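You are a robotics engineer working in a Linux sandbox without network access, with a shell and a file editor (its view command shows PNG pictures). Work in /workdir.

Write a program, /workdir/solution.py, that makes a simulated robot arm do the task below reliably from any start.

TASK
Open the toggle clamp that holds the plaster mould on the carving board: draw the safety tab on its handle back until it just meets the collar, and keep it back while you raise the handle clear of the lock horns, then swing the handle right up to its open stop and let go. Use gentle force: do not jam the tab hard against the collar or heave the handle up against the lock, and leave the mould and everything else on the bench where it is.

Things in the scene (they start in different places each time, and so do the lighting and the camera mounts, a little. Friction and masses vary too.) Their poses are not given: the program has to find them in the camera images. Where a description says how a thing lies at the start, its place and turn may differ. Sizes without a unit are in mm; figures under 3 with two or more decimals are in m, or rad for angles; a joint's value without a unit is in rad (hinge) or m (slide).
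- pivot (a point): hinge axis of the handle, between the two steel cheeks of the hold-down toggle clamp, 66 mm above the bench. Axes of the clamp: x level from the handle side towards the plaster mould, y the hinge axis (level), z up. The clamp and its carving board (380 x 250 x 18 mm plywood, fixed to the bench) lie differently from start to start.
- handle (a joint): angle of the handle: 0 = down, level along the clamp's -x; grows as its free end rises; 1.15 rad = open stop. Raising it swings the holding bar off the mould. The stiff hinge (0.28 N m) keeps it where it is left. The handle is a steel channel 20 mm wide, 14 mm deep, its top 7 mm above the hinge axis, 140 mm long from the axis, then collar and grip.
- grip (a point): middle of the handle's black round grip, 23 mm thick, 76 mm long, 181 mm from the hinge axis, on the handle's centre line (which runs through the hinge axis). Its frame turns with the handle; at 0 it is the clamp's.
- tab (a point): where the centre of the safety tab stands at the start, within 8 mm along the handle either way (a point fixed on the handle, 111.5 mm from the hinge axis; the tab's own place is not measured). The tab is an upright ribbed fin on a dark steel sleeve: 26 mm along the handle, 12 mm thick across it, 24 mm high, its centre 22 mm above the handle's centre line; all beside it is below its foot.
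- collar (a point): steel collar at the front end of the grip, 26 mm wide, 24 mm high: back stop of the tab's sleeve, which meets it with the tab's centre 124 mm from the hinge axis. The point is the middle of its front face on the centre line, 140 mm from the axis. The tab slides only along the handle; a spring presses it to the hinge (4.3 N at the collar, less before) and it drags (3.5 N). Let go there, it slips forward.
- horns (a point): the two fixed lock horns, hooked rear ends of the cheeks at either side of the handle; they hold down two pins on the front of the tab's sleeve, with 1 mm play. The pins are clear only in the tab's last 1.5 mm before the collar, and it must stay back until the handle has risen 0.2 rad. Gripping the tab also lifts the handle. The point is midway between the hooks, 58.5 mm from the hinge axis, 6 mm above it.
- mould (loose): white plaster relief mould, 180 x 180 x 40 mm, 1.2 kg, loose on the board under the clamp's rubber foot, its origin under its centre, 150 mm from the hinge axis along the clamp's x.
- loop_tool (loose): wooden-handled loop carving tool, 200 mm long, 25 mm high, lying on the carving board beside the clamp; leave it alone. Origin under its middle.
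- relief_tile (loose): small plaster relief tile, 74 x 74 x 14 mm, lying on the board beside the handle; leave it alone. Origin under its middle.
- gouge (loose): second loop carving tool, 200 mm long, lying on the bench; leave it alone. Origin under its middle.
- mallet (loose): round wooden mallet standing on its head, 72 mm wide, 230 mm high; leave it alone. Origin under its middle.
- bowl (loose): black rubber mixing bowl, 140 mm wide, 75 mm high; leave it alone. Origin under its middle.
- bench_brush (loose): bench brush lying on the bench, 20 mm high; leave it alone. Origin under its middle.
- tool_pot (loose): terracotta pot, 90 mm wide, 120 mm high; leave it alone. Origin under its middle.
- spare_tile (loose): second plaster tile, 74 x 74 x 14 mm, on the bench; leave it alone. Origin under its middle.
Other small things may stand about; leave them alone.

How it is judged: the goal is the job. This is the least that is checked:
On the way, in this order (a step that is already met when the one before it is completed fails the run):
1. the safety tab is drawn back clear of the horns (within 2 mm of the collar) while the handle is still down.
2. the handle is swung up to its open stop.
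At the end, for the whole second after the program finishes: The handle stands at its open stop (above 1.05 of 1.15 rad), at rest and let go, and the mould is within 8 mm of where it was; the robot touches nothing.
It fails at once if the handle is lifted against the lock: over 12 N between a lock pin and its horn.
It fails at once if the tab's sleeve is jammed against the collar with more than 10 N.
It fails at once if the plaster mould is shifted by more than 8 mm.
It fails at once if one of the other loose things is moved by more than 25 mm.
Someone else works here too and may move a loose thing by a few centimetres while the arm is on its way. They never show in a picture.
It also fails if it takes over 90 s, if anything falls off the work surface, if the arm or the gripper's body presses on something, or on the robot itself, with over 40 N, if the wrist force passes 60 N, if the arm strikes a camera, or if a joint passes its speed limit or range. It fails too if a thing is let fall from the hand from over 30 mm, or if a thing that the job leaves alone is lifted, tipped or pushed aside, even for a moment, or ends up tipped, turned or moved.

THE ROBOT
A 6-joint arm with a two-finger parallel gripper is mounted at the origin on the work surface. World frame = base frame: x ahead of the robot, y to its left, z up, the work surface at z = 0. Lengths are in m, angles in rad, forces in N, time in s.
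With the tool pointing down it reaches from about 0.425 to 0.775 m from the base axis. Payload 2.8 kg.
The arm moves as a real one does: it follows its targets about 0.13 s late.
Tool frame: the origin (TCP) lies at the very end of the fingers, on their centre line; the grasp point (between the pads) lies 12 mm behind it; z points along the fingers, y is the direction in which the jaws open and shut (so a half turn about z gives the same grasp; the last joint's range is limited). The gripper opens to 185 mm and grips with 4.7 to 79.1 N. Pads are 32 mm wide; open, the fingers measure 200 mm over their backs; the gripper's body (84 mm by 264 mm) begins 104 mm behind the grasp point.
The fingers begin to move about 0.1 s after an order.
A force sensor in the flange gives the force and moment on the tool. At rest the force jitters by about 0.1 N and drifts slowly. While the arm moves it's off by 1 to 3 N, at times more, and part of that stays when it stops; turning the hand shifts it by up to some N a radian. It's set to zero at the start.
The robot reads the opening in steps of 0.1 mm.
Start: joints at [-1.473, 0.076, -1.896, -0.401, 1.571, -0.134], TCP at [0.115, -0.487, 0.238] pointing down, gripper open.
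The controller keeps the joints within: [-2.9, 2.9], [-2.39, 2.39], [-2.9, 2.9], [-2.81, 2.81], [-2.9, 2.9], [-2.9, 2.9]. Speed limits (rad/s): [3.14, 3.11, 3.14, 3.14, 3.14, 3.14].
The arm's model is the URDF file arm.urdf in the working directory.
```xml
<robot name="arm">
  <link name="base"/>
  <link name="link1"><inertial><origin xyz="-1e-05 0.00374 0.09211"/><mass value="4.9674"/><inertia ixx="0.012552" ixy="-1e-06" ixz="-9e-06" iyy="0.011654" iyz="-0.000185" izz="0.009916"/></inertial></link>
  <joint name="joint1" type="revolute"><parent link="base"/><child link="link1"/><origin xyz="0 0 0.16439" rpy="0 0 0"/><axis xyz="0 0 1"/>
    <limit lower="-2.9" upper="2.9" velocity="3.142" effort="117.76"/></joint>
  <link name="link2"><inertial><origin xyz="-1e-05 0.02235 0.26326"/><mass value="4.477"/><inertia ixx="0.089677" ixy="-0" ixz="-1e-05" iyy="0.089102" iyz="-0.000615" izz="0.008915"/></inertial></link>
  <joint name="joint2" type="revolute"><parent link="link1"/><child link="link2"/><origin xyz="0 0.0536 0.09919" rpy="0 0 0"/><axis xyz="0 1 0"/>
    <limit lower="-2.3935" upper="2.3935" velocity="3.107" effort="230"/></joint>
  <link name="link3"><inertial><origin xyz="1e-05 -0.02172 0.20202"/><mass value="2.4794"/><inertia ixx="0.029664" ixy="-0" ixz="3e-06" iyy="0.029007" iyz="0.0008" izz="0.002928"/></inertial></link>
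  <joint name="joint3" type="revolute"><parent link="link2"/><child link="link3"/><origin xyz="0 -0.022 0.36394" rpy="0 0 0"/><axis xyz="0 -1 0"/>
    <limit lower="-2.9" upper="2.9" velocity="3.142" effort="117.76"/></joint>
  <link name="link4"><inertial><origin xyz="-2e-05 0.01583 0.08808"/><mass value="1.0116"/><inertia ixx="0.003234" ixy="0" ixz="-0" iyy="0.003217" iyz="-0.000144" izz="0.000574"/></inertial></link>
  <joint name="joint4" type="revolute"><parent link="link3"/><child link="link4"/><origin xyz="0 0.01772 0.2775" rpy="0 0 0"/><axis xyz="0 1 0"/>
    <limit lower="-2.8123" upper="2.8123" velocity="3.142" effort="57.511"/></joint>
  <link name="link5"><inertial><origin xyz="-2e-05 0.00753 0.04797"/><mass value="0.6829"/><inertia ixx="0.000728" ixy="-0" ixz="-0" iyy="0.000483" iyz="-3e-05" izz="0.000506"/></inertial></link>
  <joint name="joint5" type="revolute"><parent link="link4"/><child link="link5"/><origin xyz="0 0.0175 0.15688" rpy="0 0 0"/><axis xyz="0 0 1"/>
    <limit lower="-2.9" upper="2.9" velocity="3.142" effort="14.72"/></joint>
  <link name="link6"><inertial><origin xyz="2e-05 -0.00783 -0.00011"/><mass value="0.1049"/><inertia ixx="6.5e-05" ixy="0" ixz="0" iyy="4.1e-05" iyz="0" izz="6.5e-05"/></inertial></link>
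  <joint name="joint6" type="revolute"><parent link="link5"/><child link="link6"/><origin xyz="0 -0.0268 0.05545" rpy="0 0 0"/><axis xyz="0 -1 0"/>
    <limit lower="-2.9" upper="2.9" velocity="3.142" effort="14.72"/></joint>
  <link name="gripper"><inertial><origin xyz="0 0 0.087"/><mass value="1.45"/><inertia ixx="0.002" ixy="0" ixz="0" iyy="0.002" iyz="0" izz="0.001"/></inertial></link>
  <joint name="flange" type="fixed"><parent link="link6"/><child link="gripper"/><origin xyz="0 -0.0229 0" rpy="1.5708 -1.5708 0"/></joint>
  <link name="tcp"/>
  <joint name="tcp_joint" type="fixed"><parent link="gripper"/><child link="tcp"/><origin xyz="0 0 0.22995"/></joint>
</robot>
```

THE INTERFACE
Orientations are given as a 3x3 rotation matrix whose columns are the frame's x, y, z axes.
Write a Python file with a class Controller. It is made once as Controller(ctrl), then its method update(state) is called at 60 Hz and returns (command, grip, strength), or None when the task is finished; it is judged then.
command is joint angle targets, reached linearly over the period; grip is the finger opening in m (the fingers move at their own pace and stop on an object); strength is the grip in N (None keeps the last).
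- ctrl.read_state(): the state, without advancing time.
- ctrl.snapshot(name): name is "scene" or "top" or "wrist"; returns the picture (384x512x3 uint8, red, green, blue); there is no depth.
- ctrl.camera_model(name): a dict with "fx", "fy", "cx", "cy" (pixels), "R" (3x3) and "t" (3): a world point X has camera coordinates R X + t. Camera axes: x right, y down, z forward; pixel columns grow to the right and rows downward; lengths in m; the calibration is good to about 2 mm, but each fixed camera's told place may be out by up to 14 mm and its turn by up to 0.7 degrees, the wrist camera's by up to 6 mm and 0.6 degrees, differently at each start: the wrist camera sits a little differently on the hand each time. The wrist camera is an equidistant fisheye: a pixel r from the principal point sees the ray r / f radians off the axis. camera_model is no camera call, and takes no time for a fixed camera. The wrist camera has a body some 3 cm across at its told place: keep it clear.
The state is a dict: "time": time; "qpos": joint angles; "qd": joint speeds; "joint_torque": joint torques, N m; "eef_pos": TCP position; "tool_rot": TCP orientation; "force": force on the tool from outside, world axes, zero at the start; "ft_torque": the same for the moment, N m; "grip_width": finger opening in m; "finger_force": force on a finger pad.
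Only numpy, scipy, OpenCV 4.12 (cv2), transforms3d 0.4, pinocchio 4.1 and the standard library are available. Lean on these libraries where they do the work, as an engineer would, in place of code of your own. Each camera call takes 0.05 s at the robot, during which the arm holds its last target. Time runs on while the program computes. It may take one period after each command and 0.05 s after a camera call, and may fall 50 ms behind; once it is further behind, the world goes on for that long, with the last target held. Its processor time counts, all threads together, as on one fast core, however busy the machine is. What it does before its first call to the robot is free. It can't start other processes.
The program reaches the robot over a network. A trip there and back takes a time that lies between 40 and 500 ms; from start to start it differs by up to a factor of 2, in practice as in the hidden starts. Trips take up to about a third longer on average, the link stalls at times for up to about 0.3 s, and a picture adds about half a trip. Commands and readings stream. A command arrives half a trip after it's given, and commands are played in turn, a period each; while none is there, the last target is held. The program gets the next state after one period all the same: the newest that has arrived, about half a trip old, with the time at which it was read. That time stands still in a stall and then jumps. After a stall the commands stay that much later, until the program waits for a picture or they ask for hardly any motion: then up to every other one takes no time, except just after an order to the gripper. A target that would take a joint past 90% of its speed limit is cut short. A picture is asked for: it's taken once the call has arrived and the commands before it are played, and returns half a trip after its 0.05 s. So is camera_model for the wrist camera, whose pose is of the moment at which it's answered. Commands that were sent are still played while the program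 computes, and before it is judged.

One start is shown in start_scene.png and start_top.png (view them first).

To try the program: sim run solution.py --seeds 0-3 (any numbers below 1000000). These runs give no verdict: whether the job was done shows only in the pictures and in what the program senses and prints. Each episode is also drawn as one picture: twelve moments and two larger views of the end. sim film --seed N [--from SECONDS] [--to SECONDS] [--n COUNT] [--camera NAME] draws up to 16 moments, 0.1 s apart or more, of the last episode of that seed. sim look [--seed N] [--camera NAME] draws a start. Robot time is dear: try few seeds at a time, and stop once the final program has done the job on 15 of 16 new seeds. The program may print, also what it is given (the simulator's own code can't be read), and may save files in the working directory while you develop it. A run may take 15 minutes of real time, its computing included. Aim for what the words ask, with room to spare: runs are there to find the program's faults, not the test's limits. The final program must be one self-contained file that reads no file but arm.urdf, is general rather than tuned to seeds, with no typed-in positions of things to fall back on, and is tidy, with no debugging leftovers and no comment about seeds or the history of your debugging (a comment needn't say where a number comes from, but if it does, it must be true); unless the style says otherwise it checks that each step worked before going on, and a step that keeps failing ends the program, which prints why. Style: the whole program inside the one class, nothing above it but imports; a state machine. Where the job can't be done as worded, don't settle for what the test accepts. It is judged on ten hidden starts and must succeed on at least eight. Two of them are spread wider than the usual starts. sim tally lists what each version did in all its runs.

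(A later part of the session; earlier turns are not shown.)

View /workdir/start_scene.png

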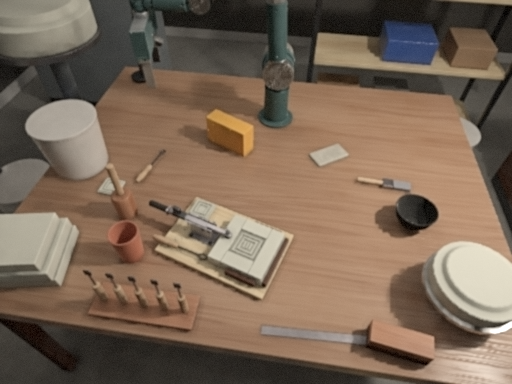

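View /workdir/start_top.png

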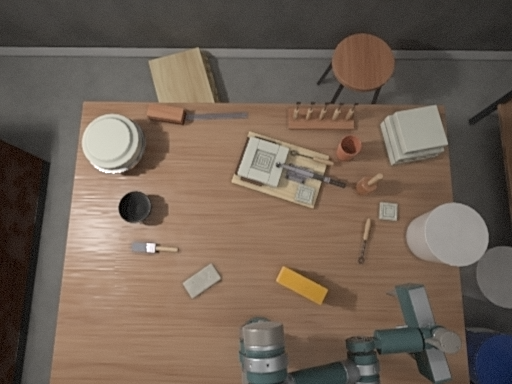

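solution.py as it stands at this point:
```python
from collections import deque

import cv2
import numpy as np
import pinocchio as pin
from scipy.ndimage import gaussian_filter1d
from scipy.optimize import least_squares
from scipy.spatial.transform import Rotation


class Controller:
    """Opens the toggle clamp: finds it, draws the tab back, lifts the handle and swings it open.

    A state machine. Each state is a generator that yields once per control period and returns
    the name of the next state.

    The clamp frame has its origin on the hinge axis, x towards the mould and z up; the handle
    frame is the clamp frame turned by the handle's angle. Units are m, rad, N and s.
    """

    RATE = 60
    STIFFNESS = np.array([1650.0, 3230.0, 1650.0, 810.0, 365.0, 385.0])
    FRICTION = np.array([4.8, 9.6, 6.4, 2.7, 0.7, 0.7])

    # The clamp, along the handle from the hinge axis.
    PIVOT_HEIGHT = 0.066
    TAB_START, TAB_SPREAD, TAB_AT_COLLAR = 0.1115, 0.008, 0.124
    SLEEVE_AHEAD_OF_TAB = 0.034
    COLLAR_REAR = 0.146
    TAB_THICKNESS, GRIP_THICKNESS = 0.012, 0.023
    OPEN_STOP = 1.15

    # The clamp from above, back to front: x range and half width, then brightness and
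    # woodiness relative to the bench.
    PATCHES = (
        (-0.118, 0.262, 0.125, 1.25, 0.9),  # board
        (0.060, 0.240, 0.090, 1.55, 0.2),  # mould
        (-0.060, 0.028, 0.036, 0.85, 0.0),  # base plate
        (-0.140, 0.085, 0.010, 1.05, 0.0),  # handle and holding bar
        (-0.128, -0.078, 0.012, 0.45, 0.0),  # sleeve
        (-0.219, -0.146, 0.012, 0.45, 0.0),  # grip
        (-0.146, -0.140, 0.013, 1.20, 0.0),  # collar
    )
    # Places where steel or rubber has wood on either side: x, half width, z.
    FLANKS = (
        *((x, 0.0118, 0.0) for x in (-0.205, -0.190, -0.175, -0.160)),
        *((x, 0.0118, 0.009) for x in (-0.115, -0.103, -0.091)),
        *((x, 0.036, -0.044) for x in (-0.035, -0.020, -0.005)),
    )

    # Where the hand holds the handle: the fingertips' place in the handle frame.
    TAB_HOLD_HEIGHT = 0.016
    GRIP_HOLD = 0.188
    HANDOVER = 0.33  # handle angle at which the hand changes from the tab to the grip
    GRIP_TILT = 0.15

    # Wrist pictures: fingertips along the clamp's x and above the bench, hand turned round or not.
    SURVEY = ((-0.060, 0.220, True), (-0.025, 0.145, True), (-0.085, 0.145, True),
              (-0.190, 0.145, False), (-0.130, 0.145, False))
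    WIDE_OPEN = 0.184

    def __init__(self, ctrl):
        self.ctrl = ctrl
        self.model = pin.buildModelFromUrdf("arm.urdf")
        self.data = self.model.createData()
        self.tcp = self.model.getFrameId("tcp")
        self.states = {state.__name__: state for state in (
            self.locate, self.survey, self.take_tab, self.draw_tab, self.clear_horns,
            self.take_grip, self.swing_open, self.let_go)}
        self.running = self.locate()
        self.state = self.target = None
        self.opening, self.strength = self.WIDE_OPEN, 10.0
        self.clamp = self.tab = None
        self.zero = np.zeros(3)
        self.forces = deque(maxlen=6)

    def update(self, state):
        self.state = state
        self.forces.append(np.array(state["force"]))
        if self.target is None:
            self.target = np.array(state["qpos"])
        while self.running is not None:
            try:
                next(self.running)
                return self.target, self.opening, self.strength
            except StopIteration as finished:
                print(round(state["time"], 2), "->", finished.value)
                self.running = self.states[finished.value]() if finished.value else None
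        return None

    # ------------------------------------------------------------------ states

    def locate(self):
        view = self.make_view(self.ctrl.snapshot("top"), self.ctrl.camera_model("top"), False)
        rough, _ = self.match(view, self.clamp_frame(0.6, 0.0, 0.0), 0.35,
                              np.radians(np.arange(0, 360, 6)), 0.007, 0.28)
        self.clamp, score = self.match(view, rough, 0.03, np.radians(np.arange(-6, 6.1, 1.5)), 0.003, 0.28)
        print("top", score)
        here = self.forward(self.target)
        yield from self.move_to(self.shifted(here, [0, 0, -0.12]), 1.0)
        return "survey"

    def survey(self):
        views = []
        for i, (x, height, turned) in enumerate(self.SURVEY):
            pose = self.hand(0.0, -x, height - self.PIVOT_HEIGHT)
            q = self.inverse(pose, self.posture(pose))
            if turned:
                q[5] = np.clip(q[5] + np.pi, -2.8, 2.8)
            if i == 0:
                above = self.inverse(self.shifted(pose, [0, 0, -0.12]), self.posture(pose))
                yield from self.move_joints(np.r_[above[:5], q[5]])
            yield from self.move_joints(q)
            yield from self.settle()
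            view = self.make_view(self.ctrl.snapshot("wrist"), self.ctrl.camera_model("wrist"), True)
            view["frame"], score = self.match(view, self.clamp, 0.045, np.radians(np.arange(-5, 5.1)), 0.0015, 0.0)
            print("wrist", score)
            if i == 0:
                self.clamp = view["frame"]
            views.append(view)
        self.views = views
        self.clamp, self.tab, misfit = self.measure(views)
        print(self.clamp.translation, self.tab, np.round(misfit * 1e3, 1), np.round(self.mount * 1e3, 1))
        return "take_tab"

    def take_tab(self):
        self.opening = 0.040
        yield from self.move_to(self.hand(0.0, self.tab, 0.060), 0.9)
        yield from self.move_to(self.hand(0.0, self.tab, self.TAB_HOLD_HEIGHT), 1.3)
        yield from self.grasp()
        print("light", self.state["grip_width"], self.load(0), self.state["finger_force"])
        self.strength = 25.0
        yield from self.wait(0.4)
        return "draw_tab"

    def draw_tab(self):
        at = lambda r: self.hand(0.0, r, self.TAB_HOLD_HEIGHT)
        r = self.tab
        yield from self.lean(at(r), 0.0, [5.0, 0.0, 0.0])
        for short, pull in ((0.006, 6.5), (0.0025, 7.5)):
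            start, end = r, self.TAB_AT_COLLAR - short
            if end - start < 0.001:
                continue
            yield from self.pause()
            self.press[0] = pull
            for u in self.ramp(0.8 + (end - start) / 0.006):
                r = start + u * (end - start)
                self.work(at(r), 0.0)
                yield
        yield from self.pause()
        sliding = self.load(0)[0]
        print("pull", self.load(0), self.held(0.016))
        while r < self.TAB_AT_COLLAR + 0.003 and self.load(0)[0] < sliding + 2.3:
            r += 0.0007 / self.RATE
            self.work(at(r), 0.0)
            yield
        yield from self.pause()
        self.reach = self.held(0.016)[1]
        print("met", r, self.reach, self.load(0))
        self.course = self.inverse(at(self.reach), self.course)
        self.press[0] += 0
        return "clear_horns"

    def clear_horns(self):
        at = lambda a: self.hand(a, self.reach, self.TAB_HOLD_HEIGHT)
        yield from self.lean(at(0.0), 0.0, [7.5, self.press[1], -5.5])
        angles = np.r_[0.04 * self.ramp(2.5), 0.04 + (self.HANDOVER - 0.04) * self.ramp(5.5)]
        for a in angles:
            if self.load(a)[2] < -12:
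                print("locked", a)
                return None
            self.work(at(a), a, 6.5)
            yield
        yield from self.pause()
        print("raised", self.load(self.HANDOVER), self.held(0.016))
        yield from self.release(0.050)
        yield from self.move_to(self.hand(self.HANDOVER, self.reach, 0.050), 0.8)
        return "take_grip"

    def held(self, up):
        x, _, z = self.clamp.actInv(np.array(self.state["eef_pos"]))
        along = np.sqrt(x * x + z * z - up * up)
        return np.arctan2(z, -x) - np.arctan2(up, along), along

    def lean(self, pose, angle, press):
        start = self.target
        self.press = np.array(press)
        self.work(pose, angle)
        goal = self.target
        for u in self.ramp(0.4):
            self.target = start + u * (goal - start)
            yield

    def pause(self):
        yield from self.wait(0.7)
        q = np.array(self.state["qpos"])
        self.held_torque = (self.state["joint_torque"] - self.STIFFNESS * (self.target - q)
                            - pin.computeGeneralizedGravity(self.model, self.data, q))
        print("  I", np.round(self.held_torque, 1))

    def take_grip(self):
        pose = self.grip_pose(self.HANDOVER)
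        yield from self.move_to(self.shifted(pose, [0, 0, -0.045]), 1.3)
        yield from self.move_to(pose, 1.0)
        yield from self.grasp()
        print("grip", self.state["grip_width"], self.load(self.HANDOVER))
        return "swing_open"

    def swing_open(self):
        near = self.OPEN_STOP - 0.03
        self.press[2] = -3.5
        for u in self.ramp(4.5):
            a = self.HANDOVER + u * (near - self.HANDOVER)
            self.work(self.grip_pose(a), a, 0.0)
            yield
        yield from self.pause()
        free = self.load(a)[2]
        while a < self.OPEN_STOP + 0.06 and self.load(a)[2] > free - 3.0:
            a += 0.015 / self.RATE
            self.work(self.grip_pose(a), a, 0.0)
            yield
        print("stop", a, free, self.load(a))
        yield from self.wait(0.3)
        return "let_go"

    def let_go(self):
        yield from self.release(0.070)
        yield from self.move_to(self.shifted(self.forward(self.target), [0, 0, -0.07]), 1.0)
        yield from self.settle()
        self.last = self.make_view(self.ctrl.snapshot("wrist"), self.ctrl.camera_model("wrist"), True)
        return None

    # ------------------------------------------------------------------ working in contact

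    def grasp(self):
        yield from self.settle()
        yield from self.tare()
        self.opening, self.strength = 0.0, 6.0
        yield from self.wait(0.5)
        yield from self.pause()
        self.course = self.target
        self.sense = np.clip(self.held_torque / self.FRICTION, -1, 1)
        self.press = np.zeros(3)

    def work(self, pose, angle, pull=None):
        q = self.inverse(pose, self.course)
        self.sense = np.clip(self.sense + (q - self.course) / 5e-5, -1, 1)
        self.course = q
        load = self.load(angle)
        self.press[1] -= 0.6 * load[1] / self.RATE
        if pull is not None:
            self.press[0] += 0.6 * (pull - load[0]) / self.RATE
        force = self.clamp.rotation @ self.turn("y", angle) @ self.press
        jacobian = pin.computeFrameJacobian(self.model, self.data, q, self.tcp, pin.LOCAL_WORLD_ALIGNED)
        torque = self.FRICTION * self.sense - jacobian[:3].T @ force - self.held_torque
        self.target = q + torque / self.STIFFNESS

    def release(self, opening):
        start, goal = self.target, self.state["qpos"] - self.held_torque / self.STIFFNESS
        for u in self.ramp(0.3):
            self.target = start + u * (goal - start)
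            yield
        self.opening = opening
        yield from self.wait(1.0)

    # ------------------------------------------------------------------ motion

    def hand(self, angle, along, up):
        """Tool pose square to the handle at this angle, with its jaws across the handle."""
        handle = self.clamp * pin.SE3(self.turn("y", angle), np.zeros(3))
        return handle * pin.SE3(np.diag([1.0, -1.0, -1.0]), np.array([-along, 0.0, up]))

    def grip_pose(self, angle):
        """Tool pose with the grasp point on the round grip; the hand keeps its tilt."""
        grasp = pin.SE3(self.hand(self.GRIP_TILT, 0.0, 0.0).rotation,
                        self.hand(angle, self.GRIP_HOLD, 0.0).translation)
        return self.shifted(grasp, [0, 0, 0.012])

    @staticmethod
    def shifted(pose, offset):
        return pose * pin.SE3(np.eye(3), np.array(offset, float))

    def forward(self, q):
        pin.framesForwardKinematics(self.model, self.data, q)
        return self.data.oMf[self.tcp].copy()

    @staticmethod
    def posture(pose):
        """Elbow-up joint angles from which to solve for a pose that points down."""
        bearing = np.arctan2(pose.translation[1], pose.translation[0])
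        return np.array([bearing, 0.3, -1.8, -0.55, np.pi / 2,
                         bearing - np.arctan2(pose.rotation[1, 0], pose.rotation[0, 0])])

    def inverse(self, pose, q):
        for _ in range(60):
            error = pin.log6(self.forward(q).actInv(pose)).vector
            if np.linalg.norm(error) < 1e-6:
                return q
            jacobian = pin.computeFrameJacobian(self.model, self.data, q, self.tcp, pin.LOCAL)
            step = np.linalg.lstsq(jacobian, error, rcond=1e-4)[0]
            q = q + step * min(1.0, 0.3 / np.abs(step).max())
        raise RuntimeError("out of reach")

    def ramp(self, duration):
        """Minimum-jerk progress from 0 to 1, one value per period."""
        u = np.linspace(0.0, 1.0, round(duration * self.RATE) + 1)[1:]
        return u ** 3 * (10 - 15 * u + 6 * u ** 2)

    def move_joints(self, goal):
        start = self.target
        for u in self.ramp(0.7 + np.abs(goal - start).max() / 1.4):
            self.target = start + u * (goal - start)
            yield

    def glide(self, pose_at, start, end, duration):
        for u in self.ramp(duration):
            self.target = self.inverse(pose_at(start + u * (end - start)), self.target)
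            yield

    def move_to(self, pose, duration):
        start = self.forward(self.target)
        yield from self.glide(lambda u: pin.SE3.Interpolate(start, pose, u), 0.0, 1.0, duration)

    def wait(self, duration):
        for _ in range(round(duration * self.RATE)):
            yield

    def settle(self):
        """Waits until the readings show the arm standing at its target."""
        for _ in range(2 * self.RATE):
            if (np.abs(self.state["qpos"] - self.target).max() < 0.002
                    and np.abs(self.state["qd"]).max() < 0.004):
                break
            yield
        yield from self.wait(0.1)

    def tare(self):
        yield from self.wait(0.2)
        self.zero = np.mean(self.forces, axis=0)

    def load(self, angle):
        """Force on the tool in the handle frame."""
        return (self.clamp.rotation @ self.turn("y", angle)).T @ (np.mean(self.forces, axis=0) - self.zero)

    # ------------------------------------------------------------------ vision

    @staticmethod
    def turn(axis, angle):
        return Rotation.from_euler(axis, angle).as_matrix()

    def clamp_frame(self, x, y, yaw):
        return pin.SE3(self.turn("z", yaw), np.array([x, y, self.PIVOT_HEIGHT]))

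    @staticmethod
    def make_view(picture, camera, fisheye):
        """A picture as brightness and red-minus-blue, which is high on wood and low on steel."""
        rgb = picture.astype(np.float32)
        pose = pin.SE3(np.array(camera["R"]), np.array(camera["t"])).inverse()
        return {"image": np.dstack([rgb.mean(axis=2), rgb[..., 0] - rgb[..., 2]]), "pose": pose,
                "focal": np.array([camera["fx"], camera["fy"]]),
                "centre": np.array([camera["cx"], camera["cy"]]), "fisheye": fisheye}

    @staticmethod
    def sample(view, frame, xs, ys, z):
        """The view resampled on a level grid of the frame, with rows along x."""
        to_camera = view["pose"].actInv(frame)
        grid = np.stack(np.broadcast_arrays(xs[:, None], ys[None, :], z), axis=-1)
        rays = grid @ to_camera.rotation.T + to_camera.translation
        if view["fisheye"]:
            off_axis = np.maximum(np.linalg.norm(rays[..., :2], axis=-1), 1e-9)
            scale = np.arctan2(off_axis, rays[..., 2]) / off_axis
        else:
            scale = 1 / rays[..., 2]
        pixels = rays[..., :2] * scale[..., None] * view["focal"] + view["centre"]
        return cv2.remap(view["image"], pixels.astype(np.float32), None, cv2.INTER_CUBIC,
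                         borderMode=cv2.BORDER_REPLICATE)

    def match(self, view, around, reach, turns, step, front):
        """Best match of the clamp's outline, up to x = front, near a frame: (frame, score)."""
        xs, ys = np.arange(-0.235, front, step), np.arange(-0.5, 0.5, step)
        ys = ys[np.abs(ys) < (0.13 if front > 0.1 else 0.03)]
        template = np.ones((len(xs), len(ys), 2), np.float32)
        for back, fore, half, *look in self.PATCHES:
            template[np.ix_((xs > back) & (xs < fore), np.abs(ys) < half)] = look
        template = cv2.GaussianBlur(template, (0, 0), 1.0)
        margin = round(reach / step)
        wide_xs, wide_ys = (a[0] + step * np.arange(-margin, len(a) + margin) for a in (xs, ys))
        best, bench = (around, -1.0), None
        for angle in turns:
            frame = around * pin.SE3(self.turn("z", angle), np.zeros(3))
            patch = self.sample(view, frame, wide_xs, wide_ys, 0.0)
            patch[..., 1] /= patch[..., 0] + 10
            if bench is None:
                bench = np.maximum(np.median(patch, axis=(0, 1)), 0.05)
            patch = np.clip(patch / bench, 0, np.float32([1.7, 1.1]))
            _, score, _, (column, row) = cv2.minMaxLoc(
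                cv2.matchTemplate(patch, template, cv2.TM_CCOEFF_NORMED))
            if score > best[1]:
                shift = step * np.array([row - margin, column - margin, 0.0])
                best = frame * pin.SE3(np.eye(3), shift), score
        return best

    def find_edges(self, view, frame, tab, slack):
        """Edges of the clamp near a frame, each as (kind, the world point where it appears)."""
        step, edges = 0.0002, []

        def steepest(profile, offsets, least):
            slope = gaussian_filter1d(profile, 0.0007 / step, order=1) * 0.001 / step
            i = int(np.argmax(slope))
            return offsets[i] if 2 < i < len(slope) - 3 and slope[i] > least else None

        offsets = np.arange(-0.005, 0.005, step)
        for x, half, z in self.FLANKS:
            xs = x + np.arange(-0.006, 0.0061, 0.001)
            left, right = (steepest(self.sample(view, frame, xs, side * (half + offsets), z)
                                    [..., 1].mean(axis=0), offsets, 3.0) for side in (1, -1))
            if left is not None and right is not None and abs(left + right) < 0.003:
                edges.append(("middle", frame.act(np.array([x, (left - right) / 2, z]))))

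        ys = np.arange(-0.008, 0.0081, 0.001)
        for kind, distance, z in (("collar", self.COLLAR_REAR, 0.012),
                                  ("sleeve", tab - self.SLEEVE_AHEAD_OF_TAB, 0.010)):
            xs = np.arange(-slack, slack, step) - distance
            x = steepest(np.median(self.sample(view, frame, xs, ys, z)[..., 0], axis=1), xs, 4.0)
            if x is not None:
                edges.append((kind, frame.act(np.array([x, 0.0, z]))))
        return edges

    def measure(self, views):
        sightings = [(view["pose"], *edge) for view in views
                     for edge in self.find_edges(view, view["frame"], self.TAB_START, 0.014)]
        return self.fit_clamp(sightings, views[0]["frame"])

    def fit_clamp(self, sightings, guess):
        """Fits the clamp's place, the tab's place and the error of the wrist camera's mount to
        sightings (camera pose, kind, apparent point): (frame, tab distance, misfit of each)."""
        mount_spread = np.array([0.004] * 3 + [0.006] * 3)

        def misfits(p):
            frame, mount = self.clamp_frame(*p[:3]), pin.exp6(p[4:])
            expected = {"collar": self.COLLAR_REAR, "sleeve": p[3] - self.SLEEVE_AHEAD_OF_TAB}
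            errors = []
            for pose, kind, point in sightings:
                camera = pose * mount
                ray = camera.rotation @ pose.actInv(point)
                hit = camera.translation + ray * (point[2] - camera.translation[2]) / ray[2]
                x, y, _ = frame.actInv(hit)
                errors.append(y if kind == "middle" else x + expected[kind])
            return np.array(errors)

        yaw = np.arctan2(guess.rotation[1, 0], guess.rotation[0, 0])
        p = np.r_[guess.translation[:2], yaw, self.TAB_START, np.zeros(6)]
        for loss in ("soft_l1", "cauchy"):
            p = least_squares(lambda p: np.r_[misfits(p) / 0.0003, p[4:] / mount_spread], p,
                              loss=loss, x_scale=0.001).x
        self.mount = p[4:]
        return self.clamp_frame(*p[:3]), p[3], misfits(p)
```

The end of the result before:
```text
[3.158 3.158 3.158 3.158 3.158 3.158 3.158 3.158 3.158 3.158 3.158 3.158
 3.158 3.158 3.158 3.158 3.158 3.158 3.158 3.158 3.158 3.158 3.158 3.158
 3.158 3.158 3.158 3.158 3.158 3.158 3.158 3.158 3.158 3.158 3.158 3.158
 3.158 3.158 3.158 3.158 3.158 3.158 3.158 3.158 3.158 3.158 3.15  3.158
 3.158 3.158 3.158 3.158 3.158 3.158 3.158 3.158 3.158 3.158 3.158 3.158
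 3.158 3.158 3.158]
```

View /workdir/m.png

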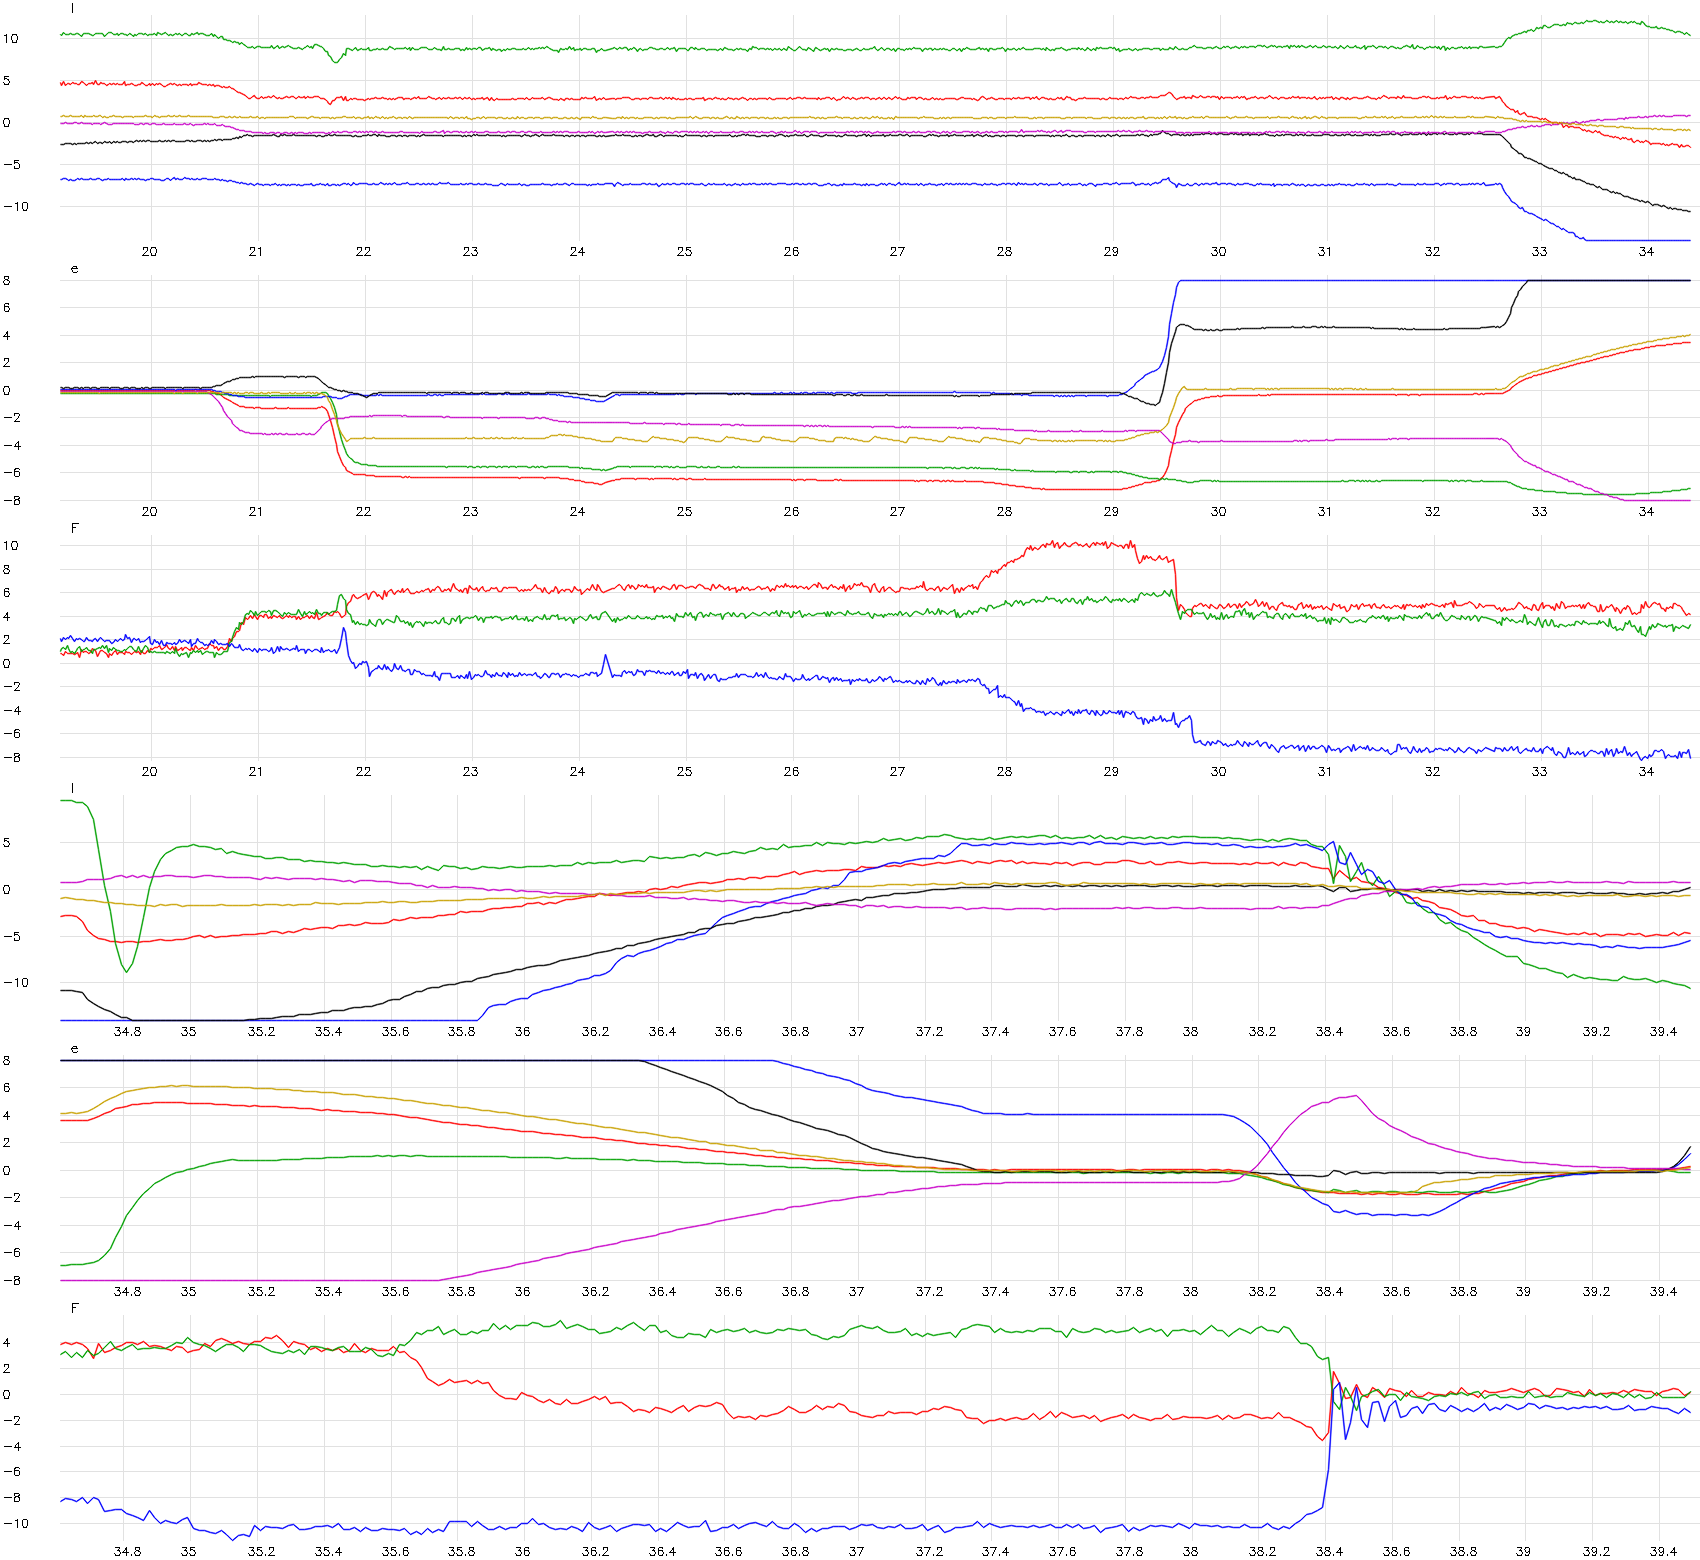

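```bash
cd /workdir; cat > solution.py <<'E'
from collections import Counter, deque

import cv2
import numpy as np
import pinocchio as pin
from scipy.ndimage import gaussian_filter1d
from scipy.optimize import least_squares
from scipy.spatial.transform import Rotation


class Controller:
    """Opens the toggle clamp in a single grasp of its safety tab.

    A state machine: each state is a generator that yields once per control period and returns
    the name of the next state, or None to end the program.

        locate -> survey -> take_tab -> draw_tab -> clear_horns -> swing_open -> let_go -> confirm

    A failed grasp, draw or lift goes through back_off to survey again. The handle's weight
    overcomes its hinge at low angles, so it is never let go on the way up.

    The clamp frame has its origin on the hinge axis, x towards the mould and z up; the handle
    frame is the clamp frame turned by the handle's angle. Units are m, rad, N and s.
    """

    RATE = 60
    TRIES = 3
    DEADLINE = 88.0

    # The joint servos: proportional gain (N m / rad) and dry friction (N m).
    STIFFNESS = np.array([1650.0, 3230.0, 1650.0, 810.0, 365.0, 385.0])
    FRICTION = np.array([4.8, 9.6, 6.4, 2.7, 0.7, 0.7])

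    # The clamp; lengths run along the handle from the hinge axis.
    PIVOT_HEIGHT = 0.066
    TAB_START, TAB_SPREAD, TAB_AT_COLLAR = 0.1115, 0.008, 0.124
    TAB_THICKNESS = 0.012
    SLEEVE_AHEAD_OF_TAB = 0.034
    COLLAR_REAR, GRIP_END = 0.146, 0.219
    OPEN_STOP = 1.15

    # The clamp from above, lowest part first: x range and half width, then brightness and
    # woodiness relative to the bench.
    PATCHES = (
        (-0.118, 0.262, 0.125, 1.25, 0.9),  # board
        (0.060, 0.240, 0.090, 1.55, 0.2),  # mould
        (-0.060, 0.028, 0.036, 0.85, 0.0),  # base plate
        (-0.140, 0.085, 0.010, 1.05, 0.0),  # handle and holding bar
        (-0.128, -0.078, 0.012, 0.45, 0.0),  # sleeve
        (-0.219, -0.146, 0.012, 0.45, 0.0),  # grip
        (-0.146, -0.140, 0.013, 1.20, 0.0),  # collar
    )
    # Places on the grip, sleeve and base plate with wood on either side: x, half width, z.
    FLANKS = (
        *((x, 0.0118, 0.0) for x in (-0.205, -0.190, -0.175, -0.160)),
        *((x, 0.0118, 0.009) for x in (-0.115, -0.103, -0.091)),
        *((x, 0.036, -0.044) for x in (-0.035, -0.020, -0.005)),
    )
    # Wrist pictures: the fingertips' x and z in the clamp frame, and whether the hand is turned
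    # round. Seeing the clamp both ways round separates its place from the camera's mount error.
    SURVEY = ((-0.060, 0.155, True), (-0.025, 0.080, True), (-0.085, 0.080, True),
              (-0.190, 0.080, False), (-0.130, 0.080, False))
    GOOD_MATCH = 0.55

    # The hold on the tab.
    TIP_HEIGHT = 0.018  # fingertips above the handle's centre line
    PINCH_HEIGHT = 0.026  # middle of the patch that the pads cover
    WIDE_OPEN, AROUND_TAB, AROUND_HANDLE = 0.184, 0.040, 0.060
    LIGHT_GRIP, FIRM_GRIP = 6.0, 25.0
    KEEP_BACK = 8.0  # pull that keeps the sleeve lightly on the collar
    CLEAR = 0.26  # handle angle at which the pins are well above the horns
    EASE_OFF = 0.005  # how far the tab then comes off the collar

    def __init__(self, ctrl):
        self.ctrl = ctrl
        self.model = pin.buildModelFromUrdf("arm.urdf")
        self.data = self.model.createData()
        self.tcp = self.model.getFrameId("tcp")
        self.states = {state.__name__: state for state in (
            self.locate, self.survey, self.take_tab, self.draw_tab, self.clear_horns,
            self.swing_open, self.let_go, self.confirm, self.back_off)}
        self.running = self.locate()
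        self.failures = Counter()

        self.state = self.target = None
        self.opening, self.strength = self.WIDE_OPEN, self.LIGHT_GRIP
        self.forces, self.zero = deque(maxlen=6), np.zeros(3)

        self.clamp = self.mount = None  # the clamp frame; the wrist camera's mount error
        self.tab = None  # the tab's distance from the hinge axis
        self.swivel = None  # how far the tab has to turn between the pads during the swing
        self.course = self.sense = self.press = self.servo_bias = None  # see work()

    def update(self, state):
        self.state = state
        self.forces.append(np.array(state["force"]))
        if self.target is None:
            self.target = np.array(state["qpos"])
        while self.running is not None:
            try:
                if state["time"] > self.DEADLINE:
                    raise RuntimeError("out of time")
                next(self.running)
                return self.target, self.opening, self.strength
            except StopIteration as finished:
                self.running = self.states[finished.value]() if finished.value else None
            except RuntimeError as error:
                print(f"Stopped in {self.running.__name__}: {error}")
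                self.running = None
        return None

    def retry(self, why, next_state):
        """Counts a failure of the running state; ends the program when it keeps failing."""
        name = self.running.__name__
        self.failures[name] += 1
        if self.failures[name] >= self.TRIES:
            raise RuntimeError(f"{why}; failed {self.TRIES} times")
        print(f"{name}: {why}; trying again")
        return next_state

    # ------------------------------------------------------------------ states

    def locate(self):
        """Finds the clamp roughly, anywhere within reach, in a fixed camera's picture."""
        view = self.look("scene" if self.failures["locate"] % 2 else "top")
        rough, _ = self.match(view, self.clamp_frame(0.6, 0.0, 0.0), 0.35, np.arange(0, 360, 6), 0.007, 0.28)
        self.clamp, score = self.match(view, rough, 0.03, np.arange(-6, 6.1, 1.5), 0.003, 0.28)
        if score < self.GOOD_MATCH:
            return self.retry(f"no clamp in the picture (match {score:.2f})", "locate")
        yield from self.move_to(self.backed(self.forward(self.target), 0.12), 1.0)
        high = self.backed(self.hand(0.0, -self.SURVEY[0][0]), 0.26)
        yield from self.move_joints(self.pointing_down(high, True))
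        return "survey"

    def survey(self):
        """Measures the clamp and its tab with the wrist camera, and plans the swing."""
        self.opening = self.WIDE_OPEN
        sightings = []
        for number, (x, z, turned) in enumerate(self.SURVEY):
            pose = self.backed(self.hand(0.0, -x), z - self.TIP_HEIGHT)
            yield from self.move_joints(self.pointing_down(pose, turned))
            yield from self.settle()
            view = self.look("wrist")
            frame, score = self.match(view, self.clamp, 0.045, np.arange(-5, 5.1), 0.0015, 0.0)
            if score > self.GOOD_MATCH:
                sightings += [(view["pose"], turned, *edge) for edge in self.find_edges(view, frame)]
                if number == 0:
                    self.clamp = frame
            elif number == 0:
                return self.retry(f"no clamp under the hand (match {score:.2f})", "survey")

        clamp, self.tab, self.mount, misfits = self.fit_clamp(sightings)
        agreed = Counter((turned, kind) for (_, turned, kind, _), misfit in zip(sightings, misfits)
                         if abs(misfit) < 0.0007)
        if any(agreed[turned, kind] < least for turned in (False, True)
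               for kind, least in (("middle", 6), ("collar", 1), ("sleeve", 1))):
            return self.retry("the wrist pictures do not agree", "survey")
        if abs(self.tab - self.TAB_START) > self.TAB_SPREAD + 0.005:
            return self.retry("the tab was seen outside its travel", "survey")
        self.clamp = clamp
        self.swivel = self.plan_swivel()
        return "take_tab"

    def take_tab(self):
        """Pinches the tab from above, lightly until the opening shows that it is the tab."""
        self.opening = self.AROUND_TAB
        pose = self.hand(0.0, self.tab)
        yield from self.move_to(self.backed(pose, 0.040), 0.9)
        yield from self.move_to(pose, 1.3)
        yield from self.settle()
        yield from self.wait(0.2)
        self.zero = np.mean(self.forces, axis=0)
        self.opening, self.strength = 0.0, self.LIGHT_GRIP
        yield from self.wait_for(self.holding_tab, 2.0)
        yield from self.wait(0.2)
        if not self.holding_tab():
            return self.retry(f"the fingers stopped at {self.state['grip_width'] * 1000:.1f} mm", "back_off")
        self.strength = self.FIRM_GRIP
        yield from self.pause()
        self.course, self.press = self.target, np.zeros(3)
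        self.sense = np.clip(self.servo_bias / self.FRICTION, -1, 1)
        return "draw_tab"

    def draw_tab(self):
        """Draws the tab back to just short of the collar, then creeps until it feels the collar."""
        along, too_hard = self.tab, 11.5
        yield from self.lean(along, [5.0, 0.0, 0.0])
        for short, pull in ((0.006, 6.5), (0.0025, 7.5)):
            start, travel = along, self.TAB_AT_COLLAR - short - along
            if travel < 0.001:
                continue
            yield from self.pause()
            self.press[0] = pull
            for u in self.ramp(0.8 + travel / 0.006):
                if self.load(0.0)[0] > too_hard:
                    return self.retry("the tab met something early", "back_off")
                along = start + u * travel
                self.work(0.0, along)
                yield
        yield from self.pause()

        limit = min(self.load(0.0)[0] + 2.0, too_hard)
        while self.load(0.0)[0] < limit:
            if along > self.TAB_AT_COLLAR + 0.004:
                return self.retry("the collar was not felt", "back_off")
            along += 0.0006 / self.RATE
            self.work(0.0, along)
            yield from self.fresh_reading()
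        yield from self.pause()
        _, self.tab = self.handle_in_hand()
        if abs(self.tab - self.TAB_AT_COLLAR) > 0.0012 or not self.holding_tab():
            return self.retry(f"the tab stopped {self.tab * 1000:.1f} mm from the hinge", "back_off")
        self.course = self.inverse(self.hand(0.0, self.tab), self.course)
        return "clear_horns"

    def clear_horns(self):
        """Raises the handle past the horns, slowly through the lock's play, with the tab kept back."""
        yield from self.lean(self.tab, [self.KEEP_BACK, self.press[1], -5.5])
        through_play = 0.04
        for angle in np.r_[through_play * self.ramp(2.5),
                           through_play + (self.CLEAR - through_play) * self.ramp(4.5)]:
            raised, along = self.handle_in_hand()
            if self.load(raised)[2] < -12.0 or along < self.tab - 0.0012:
                for u in self.ramp(1.0 + angle / 0.1):
                    self.work(angle * (1 - u), self.tab, self.KEEP_BACK)
                    yield
                return self.retry("the handle did not lift freely with the tab back", "back_off")
            self.work(angle, self.tab, self.KEEP_BACK)
            yield
        yield from self.wait_for(lambda: self.handle_in_hand()[0] > self.CLEAR - 0.02, 1.5)
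        if self.handle_in_hand()[0] < self.CLEAR - 0.03 or not self.holding_tab():
            raise RuntimeError("the handle is not clear of the horns")
        return "swing_open"

    def swing_open(self):
        """Eases the tab off the collar, swings the handle up and creeps until it feels the stop."""
        along = self.tab - self.EASE_OFF
        start = self.target
        goal = self.inverse(self.hand(self.CLEAR + 0.04, along), start)
        for u in self.ramp(1.5):
            self.target = start + u * (goal - start)
            yield

        first, last = self.CLEAR + 0.04, self.OPEN_STOP - 0.03
        for u in self.ramp(6.5):
            angle = first + u * (last - first)
            self.check_swing(angle)
            self.target = self.inverse(self.hand(angle, along, u * self.swivel), self.target)
            yield
        yield from self.wait(0.7)

        limit = self.load(angle)[2] - 4.0
        while self.load(angle)[2] > limit and angle < self.OPEN_STOP + 0.08:
            self.check_swing(angle)
            angle += 0.010 / self.RATE
            self.target = self.inverse(self.hand(angle, along, self.swivel), self.target)
            yield from self.fresh_reading()
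        if self.load(angle)[2] > limit:
            print("swing_open: the open stop was not felt; the picture will decide")
        return "let_go"

    def let_go(self):
        """Opens the hand, draws it off the handle and brings it upright above the clamp."""
        yield from self.release(self.AROUND_HANDLE)
        pose = self.forward(self.target)
        lifted = pin.SE3(pose.rotation, pose.translation + [0.0, 0.0, 0.12])
        print(lifted)
        yield from self.move_to(self.hand(self.OPEN_STOP, self.GRIP_END, 0.0), 0.01) if False else ()
        return "confirm"

    def confirm(self):
        """Checks in a wrist picture that the handle has stayed at its open stop."""
        yield from self.settle()
        angle = self.see_handle_angle(self.look("wrist"))
        if angle < self.OPEN_STOP - 0.07:
            return self.retry("the handle is not seen at its open stop", "confirm")
        print(f"Done: the handle is seen standing at {angle:.2f} rad")
        return None

    def back_off(self):
        """Lets go of the lowered handle and rises, to measure again."""
        yield from self.release(self.AROUND_TAB)
        yield from self.move_to(self.backed(self.forward(self.target), 0.07), 1.0)
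        return "survey"

    # ------------------------------------------------------------------ holding the tab

    def hand(self, angle, along, swivel=0.0):
        """Tool pose on the tab, square to the handle but for leaning `swivel` towards the grip."""
        handle = self.clamp * pin.SE3(self.turn("y", angle), np.zeros(3))
        pinch = pin.SE3(self.turn("y", -swivel) @ np.diag([1.0, -1.0, -1.0]),
                        np.array([-along, 0.0, self.PINCH_HEIGHT]))
        return self.backed(handle * pinch, self.TIP_HEIGHT - self.PINCH_HEIGHT)

    def plan_swivel(self):
        """The least swivel with which the arm does the swing without stretching out its elbow
        or straightening its wrist."""
        for swivel in np.arange(0.0, 0.96, 0.05):
            q = self.pointing_down(self.hand(0.0, self.TAB_AT_COLLAR), False)
            try:
                for u in np.linspace(0.0, 1.0, 8):
                    angle = self.CLEAR + u * (self.OPEN_STOP + 0.05 - self.CLEAR)
                    q = self.inverse(self.hand(angle, self.TAB_AT_COLLAR - self.EASE_OFF, u * swivel), q)
                    if q[2] > -0.7 or np.sin(q[4]) < 0.6:
                        break
                else:
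                    return swivel
            except RuntimeError:
                continue
        raise RuntimeError("the open stop is out of the arm's reach")

    def handle_in_hand(self):
        """The handle's angle and the tab's distance from the hinge, given a square hold."""
        x, _, z = self.clamp.actInv(np.array(self.state["eef_pos"]))
        along = np.sqrt(x * x + z * z - self.TIP_HEIGHT ** 2)
        return np.arctan2(z, -x) - np.arctan2(self.TIP_HEIGHT, along), along

    def holding_tab(self):
        return (abs(self.state["grip_width"] - self.TAB_THICKNESS) < 0.0015
                and self.state["finger_force"] > 0.5 * self.LIGHT_GRIP)

    def load(self, angle):
        """Force on the tool in the handle frame: x grows as it pulls back, -z as it lifts."""
        return (self.clamp.rotation @ self.turn("y", angle)).T @ (np.mean(self.forces, axis=0) - self.zero)

    def check_swing(self, angle):
        if self.state["grip_width"] < 0.5 * self.TAB_THICKNESS:
            raise RuntimeError("the tab slipped out of the fingers")
        if np.linalg.norm(self.load(angle)) > 35.0:
            raise RuntimeError("the handle is blocked")

    def work(self, angle, along, pull=None):
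        """One period of precise motion under load.

        Under load the servos stop integrating, and joint friction leaves a dead band of some
        millimetres. So the target leads the `course` by the torque that the joints need: friction
        in each one's `sense` of motion plus the force `press` expected on the tool, less the
        `servo_bias` that they already supply. `press` is trimmed so that there is no side force
        and, if given, the wanted pull.
        """
        q = self.inverse(self.hand(angle, along), self.course)
        self.sense = np.clip(self.sense + (q - self.course) / 5e-5, -1, 1)
        self.course = q
        load, gain = self.load(self.handle_in_hand()[0]), 0.6 / self.RATE
        self.press[1] -= gain * load[1]
        if pull is not None:
            self.press[0] += gain * (pull - load[0])
        force = self.clamp.rotation @ self.turn("y", angle) @ self.press
        jacobian = pin.computeFrameJacobian(self.model, self.data, q, self.tcp, pin.LOCAL_WORLD_ALIGNED)
        torque = self.FRICTION * self.sense - jacobian[:3].T @ force - self.servo_bias
        self.target = q + torque / self.STIFFNESS

    def lean(self, along, press):
        """Changes smoothly to another force on the tab while the handle is down."""
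        start, self.press = self.target, np.array(press)
        self.work(0.0, along)
        yield from self.blend(start, self.target, 0.4)

    def pause(self):
        """Comes to rest and reads the torque that the servos' integrators hold."""
        yield from self.wait(0.6)
        for _ in range(6):
            yield from self.fresh_reading()
        q = np.array(self.state["qpos"])
        self.servo_bias = (self.state["joint_torque"] - self.STIFFNESS * (self.target - q)
                           - pin.computeGeneralizedGravity(self.model, self.data, q))

    def release(self, opening):
        """Takes the strain off the arm and opens the fingers."""
        yield from self.blend(self.target, np.array(self.state["qpos"]), 0.3)
        self.opening = opening
        yield from self.wait_for(lambda: self.state["grip_width"] > opening - 0.003, 3.0)
        if self.state["grip_width"] < opening - 0.003:
            raise RuntimeError("the fingers did not open")

    # ------------------------------------------------------------------ moving the arm

    @staticmethod
    def turn(axis, angle):
        return Rotation.from_euler(axis, angle).as_matrix()

    @staticmethod
    def backed(pose, distance):
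        """A tool pose drawn back along the fingers."""
        return pose * pin.SE3(np.eye(3), np.array([0.0, 0.0, -distance]))

    def forward(self, q):
        pin.framesForwardKinematics(self.model, self.data, q)
        return self.data.oMf[self.tcp].copy()

    def inverse(self, pose, q):
        for _ in range(40):
            error = pin.log6(self.forward(q).actInv(pose)).vector
            if np.linalg.norm(error) < 1e-6 and np.all(np.abs(q) < self.model.upperPositionLimit - 0.05):
                return q
            jacobian = pin.computeFrameJacobian(self.model, self.data, q, self.tcp, pin.LOCAL)
            step = np.linalg.lstsq(jacobian, error, rcond=1e-4)[0]
            q = q + step * 0.3 / max(0.3, np.abs(step).max())
        raise RuntimeError("a pose is out of the arm's reach")

    def pointing_down(self, pose, turned):
        """Elbow-up joint angles for an upright pose, the hand turned round as far as it goes if asked."""
        bearing = np.arctan2(pose.translation[1], pose.translation[0])
        yaw = np.arctan2(pose.rotation[1, 0], pose.rotation[0, 0])
        q = self.inverse(pose, np.array([bearing, 0.3, -1.8, -0.55, np.pi / 2, bearing - yaw]))
        if turned:
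            q[5] = min(q[5] + np.pi, 2.8)
        return q

    def ramp(self, duration):
        """Minimum-jerk progress from 0 to 1, one value per period."""
        u = np.linspace(0.0, 1.0, round(duration * self.RATE) + 1)[1:]
        return u ** 3 * (10 - 15 * u + 6 * u ** 2)

    def blend(self, start, goal, duration):
        for u in self.ramp(duration):
            self.target = start + u * (goal - start)
            yield

    def move_joints(self, goal):
        yield from self.blend(self.target, goal, 0.7 + np.abs(goal - self.target).max() / 1.4)

    def move_to(self, pose, duration):
        start = self.forward(self.target)
        for u in self.ramp(duration):
            self.target = self.inverse(pin.SE3.Interpolate(start, pose, u), self.target)
            yield

    def wait_for(self, condition, timeout):
        for _ in range(round(timeout * self.RATE)):
            if condition():
                return
            yield

    def wait(self, duration):
        yield from self.wait_for(lambda: False, duration)

    def fresh_reading(self):
        """Waits one period, or longer while the link is stalled."""
        time = self.state["time"]
        yield from self.wait_for(lambda: self.state["time"] > time, 1.0)

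    def settle(self):
        yield from self.wait_for(lambda: np.abs(self.state["qpos"] - self.target).max() < 0.002
                                 and np.abs(self.state["qd"]).max() < 0.004, 2.0)
        yield from self.wait(0.1)

    # ------------------------------------------------------------------ seeing the clamp

    def clamp_frame(self, x, y, yaw):
        return pin.SE3(self.turn("z", yaw), np.array([x, y, self.PIVOT_HEIGHT]))

    def look(self, name):
        """A picture as brightness and red minus blue (high on wood, low on steel), with its camera."""
        rgb = self.ctrl.snapshot(name).astype(np.float32)
        camera = self.ctrl.camera_model(name)
        return {"image": np.dstack([rgb.mean(axis=2), rgb[..., 0] - rgb[..., 2]]),
                "pose": pin.SE3(np.array(camera["R"]), np.array(camera["t"])).inverse(),
                "focal": np.array([camera["fx"], camera["fy"]]),
                "centre": np.array([camera["cx"], camera["cy"]]),
                "fisheye": name == "wrist"}

    @staticmethod
    def sample(view, frame, xs, ys, z):
        """The view resampled at a grid of points of the frame, one row for each x."""
        to_camera = view["pose"].actInv(frame)
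        grid = np.stack(np.broadcast_arrays(xs[:, None], ys[None, :], z), axis=-1)
        rays = grid @ to_camera.rotation.T + to_camera.translation
        if view["fisheye"]:
            off_axis = np.maximum(np.linalg.norm(rays[..., :2], axis=-1), 1e-9)
            scale = np.arctan2(off_axis, rays[..., 2]) / off_axis
        else:
            scale = 1 / rays[..., 2]
        pixels = rays[..., :2] * scale[..., None] * view["focal"] + view["centre"]
        return cv2.remap(view["image"], pixels.astype(np.float32), None, cv2.INTER_CUBIC,
                         borderMode=cv2.BORDER_REPLICATE)

    def match(self, view, around, reach, degrees, step, front):
        """Best match of the clamp's plan view, up to x = front, near a frame: (frame, score)."""
        half_width = 0.13 if front > 0 else 0.03
        xs, ys = np.arange(-0.235, front, step), step * np.arange(-(half_width // step), half_width // step + 1)
        template = np.ones((len(xs), len(ys), 2), np.float32)
        for back, fore, half, *shade in self.PATCHES:
            template[np.ix_((xs > back) & (xs < fore), np.abs(ys) < half)] = shade
        template = cv2.GaussianBlur(template, (0, 0), 1.0)
        margin = round(reach / step)
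        xs, ys = (a[0] + step * np.arange(-margin, len(a) + margin) for a in (xs, ys))
        best, bench = (around, -1.0), None
        for angle in np.radians(degrees):
            frame = around * pin.SE3(self.turn("z", angle), np.zeros(3))
            patch = self.sample(view, frame, xs, ys, 0.0)
            patch[..., 1] /= np.abs(patch[..., 0]) + 10
            if bench is None:
                bench = np.maximum(np.median(patch, axis=(0, 1)), 0.05)
            patch = np.clip(patch / bench, 0, np.float32([1.7, 1.1]))
            _, score, _, (column, row) = cv2.minMaxLoc(cv2.matchTemplate(patch, template, cv2.TM_CCOEFF_NORMED))
            if score > best[1]:
                best = frame * pin.SE3(np.eye(3), step * np.array([row - margin, column - margin, 0.0])), score
        return best

    def find_edges(self, view, frame):
        """The centre line, the collar's rear edge and the sleeve's front edge near a frame,
        each as (kind, the world point at which it appears)."""
        step, edges = 0.0002, []

        def steepest_rise(profile, places, least_per_mm):
            slope = gaussian_filter1d(profile, 0.0007 / step, order=1) * 0.001 / step
            i = int(np.argmax(slope))
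            return places[i] if 2 < i < len(slope) - 3 and slope[i] > least_per_mm else None

        offsets = np.arange(-0.005, 0.005, step)
        for x, half, z in self.FLANKS:
            xs = x + np.linspace(-0.006, 0.006, 13)
            left, right = (
                steepest_rise(self.sample(view, frame, xs, side * (half + offsets), z)[..., 1].mean(axis=0),
                              offsets, 3.0) for side in (1, -1))
            if left is not None and right is not None and abs(left + right) < 0.003:
                edges.append(("middle", frame.act(np.array([x, (left - right) / 2, z]))))

        ys = np.linspace(-0.008, 0.008, 17)
        for kind, distance, z in (("collar", self.COLLAR_REAR, 0.012),
                                  ("sleeve", self.TAB_START - self.SLEEVE_AHEAD_OF_TAB, 0.010)):
            xs = np.arange(-0.016, 0.016, step) - distance
            x = steepest_rise(np.median(self.sample(view, frame, xs, ys, z)[..., 0], axis=1), xs, 4.0)
            if x is not None:
                edges.append((kind, frame.act(np.array([x, 0.0, z]))))
        return edges

    def fit_clamp(self, sightings):
        """Fits the clamp frame, the tab's distance and the wrist camera's mount error to the
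        sightings (camera pose, hand turned, kind, point); returns these and each one's misfit."""
        mount_spread = np.array([0.004] * 3 + [0.006] * 3)

        def misfits(p):
            frame, mount = self.clamp_frame(*p[:3]), pin.exp6(p[4:])
            distance = {"collar": self.COLLAR_REAR, "sleeve": p[3] - self.SLEEVE_AHEAD_OF_TAB}
            errors = []
            for pose, _, kind, point in sightings:
                camera = pose * mount
                ray = camera.rotation @ pose.actInv(point)
                x, y, _ = frame.actInv(camera.translation + ray * (point[2] - camera.translation[2]) / ray[2])
                errors.append(y if kind == "middle" else x + distance[kind])
            return np.array(errors)

        yaw = np.arctan2(self.clamp.rotation[1, 0], self.clamp.rotation[0, 0])
        p = np.r_[self.clamp.translation[:2], yaw, self.TAB_START, np.zeros(6)]
        for loss in ("soft_l1", "cauchy"):
            p = least_squares(lambda p: np.r_[misfits(p) / 0.0003, p[4:] / mount_spread], p,
                              loss=loss, x_scale=0.001).x
        return self.clamp_frame(*p[:3]), p[3], pin.exp6(p[4:]), misfits(p)

    def see_handle_angle(self, view):
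        """The raised handle's angle, from where the grip's end begins to hide the wood behind it."""
        view["pose"] = view["pose"] * self.mount
        angles = np.arange(0.85, 1.35, 0.004)
        arc = self.sample(view, self.clamp, -self.GRIP_END * np.cos(angles), np.linspace(-0.004, 0.004, 5),
                          self.GRIP_END * np.sin(angles)[:, None]).mean(axis=1)
        fall = -gaussian_filter1d(arc[:, 1], 2.0, order=1)
        return angles[np.argmax(fall)] if fall.max() > 1.0 else 0.0
E
python3 - <<'E'
s=open('/workdir/solution.py').read()
a=s.index('        pose = self.forward(self.target)\n        lifted'); b=s.index('        return "confirm"\n\n    def confirm')
s=s[:a]+'''        pose = self.forward(self.target)
        pose.translation += self.clamp.rotation @ self.turn("y", self.OPEN_STOP) @ [-0.120, 0.0, 0.0]
        yield from self.move_to(pose, 1.5)
        yield from self.move_to(self.backed(self.hand(0.0, 0.085), 0.245), 2.0)
'''+s[b:]
open('/workdir/solution.py','w').write(s)
E
cat > dev/reach3.py <<'E'
import sys;sys.path[:0]=['.','dev']
from solution import *;import time
c=Controller(None)
def run(g):
    for _ in g: Q.append(c.target)
for r in [.44,.5,.54,.58,.62,.66,.70,.74,.78]:
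    row=[]
    for psi in [0,10,25,40,55,70,85,100]:
        c.clamp=c.clamp_frame(r,0,np.radians(psi));st='survey'
        try:
            c.pointing_down(c.backed(c.hand(0,.06),.26),True)
            for x,z,t in c.SURVEY: c.pointing_down(c.backed(c.hand(0,-x),z-.018),t)
            st='plan';sw=c.plan_swivel();c.target=c.pointing_down(c.hand(0,.119),False);Q=[]
            for u in np.linspace(0,1,10): c.target=c.inverse(c.hand(1.15*u,.119,sw*u),c.target)
            st='out'
            pose=c.forward(c.target);pose.translation+=c.clamp.rotation@c.turn('y',1.15)@[-.12,0,0];run(c.move_to(pose,1.5))
            st='up';run(c.move_to(c.backed(c.hand(0,.085),.245),2))
            row.append(f'{psi}:{sw:.2f}/{np.abs(np.diff(Q,axis=0)).max()*60:.1f}')
        except RuntimeError as e: row.append(f'{psi}:{st:8}')
    print(r,*row)
E
python3 dev/reach3.py
```

```text
0.44 0:0.15/1.1 10:0.15/1.1 25:0.05/1.2 40:0.00/1.2 55:0.00/1.1 70:0.00/0.9 85:0.20/0.9 100:0.30/0.8
0.5 0:0.35/1.0 10:0.35/1.0 25:0.30/1.0 40:0.15/1.1 55:0.00/1.2 70:0.00/1.0 85:0.20/0.9 100:0.30/0.8
0.54 0:0.50/0.9 10:0.50/0.8 25:0.40/0.9 40:0.30/0.9 55:0.15/1.0 70:0.00/1.0 85:0.20/0.9 100:0.30/0.8
0.58 0:0.60/0.8 10:0.60/0.8 25:0.55/0.8 40:0.45/0.8 55:0.25/0.9 70:0.00/1.1 85:0.20/0.9 100:0.30/0.8
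0.62 0:0.70/0.7 10:0.70/0.7 25:0.65/0.7 40:0.60/0.6 55:0.40/0.7 70:0.15/0.8 85:0.25/0.8 100:0.30/0.8
0.66 0:0.85/0.5 10:0.80/0.6 25:0.80/0.5 40:0.70/0.5 55:0.60/0.5 70:0.30/0.7 85:0.25/0.8 100:0.30/0.8
0.7 0:0.95/0.3 10:0.95/0.3 25:0.90/0.4 40:0.85/0.3 55:0.75/0.3 70:0.50/0.6 85:0.25/0.8 100:0.30/0.8
0.74 0:plan     10:plan     25:plan     40:plan     55:0.95/0.4 70:0.80/0.4 85:0.25/0.8 100:survey  
0.78 0:plan     10:plan     25:plan     40:plan     55:survey   70:survey   85:survey   100:survey
```

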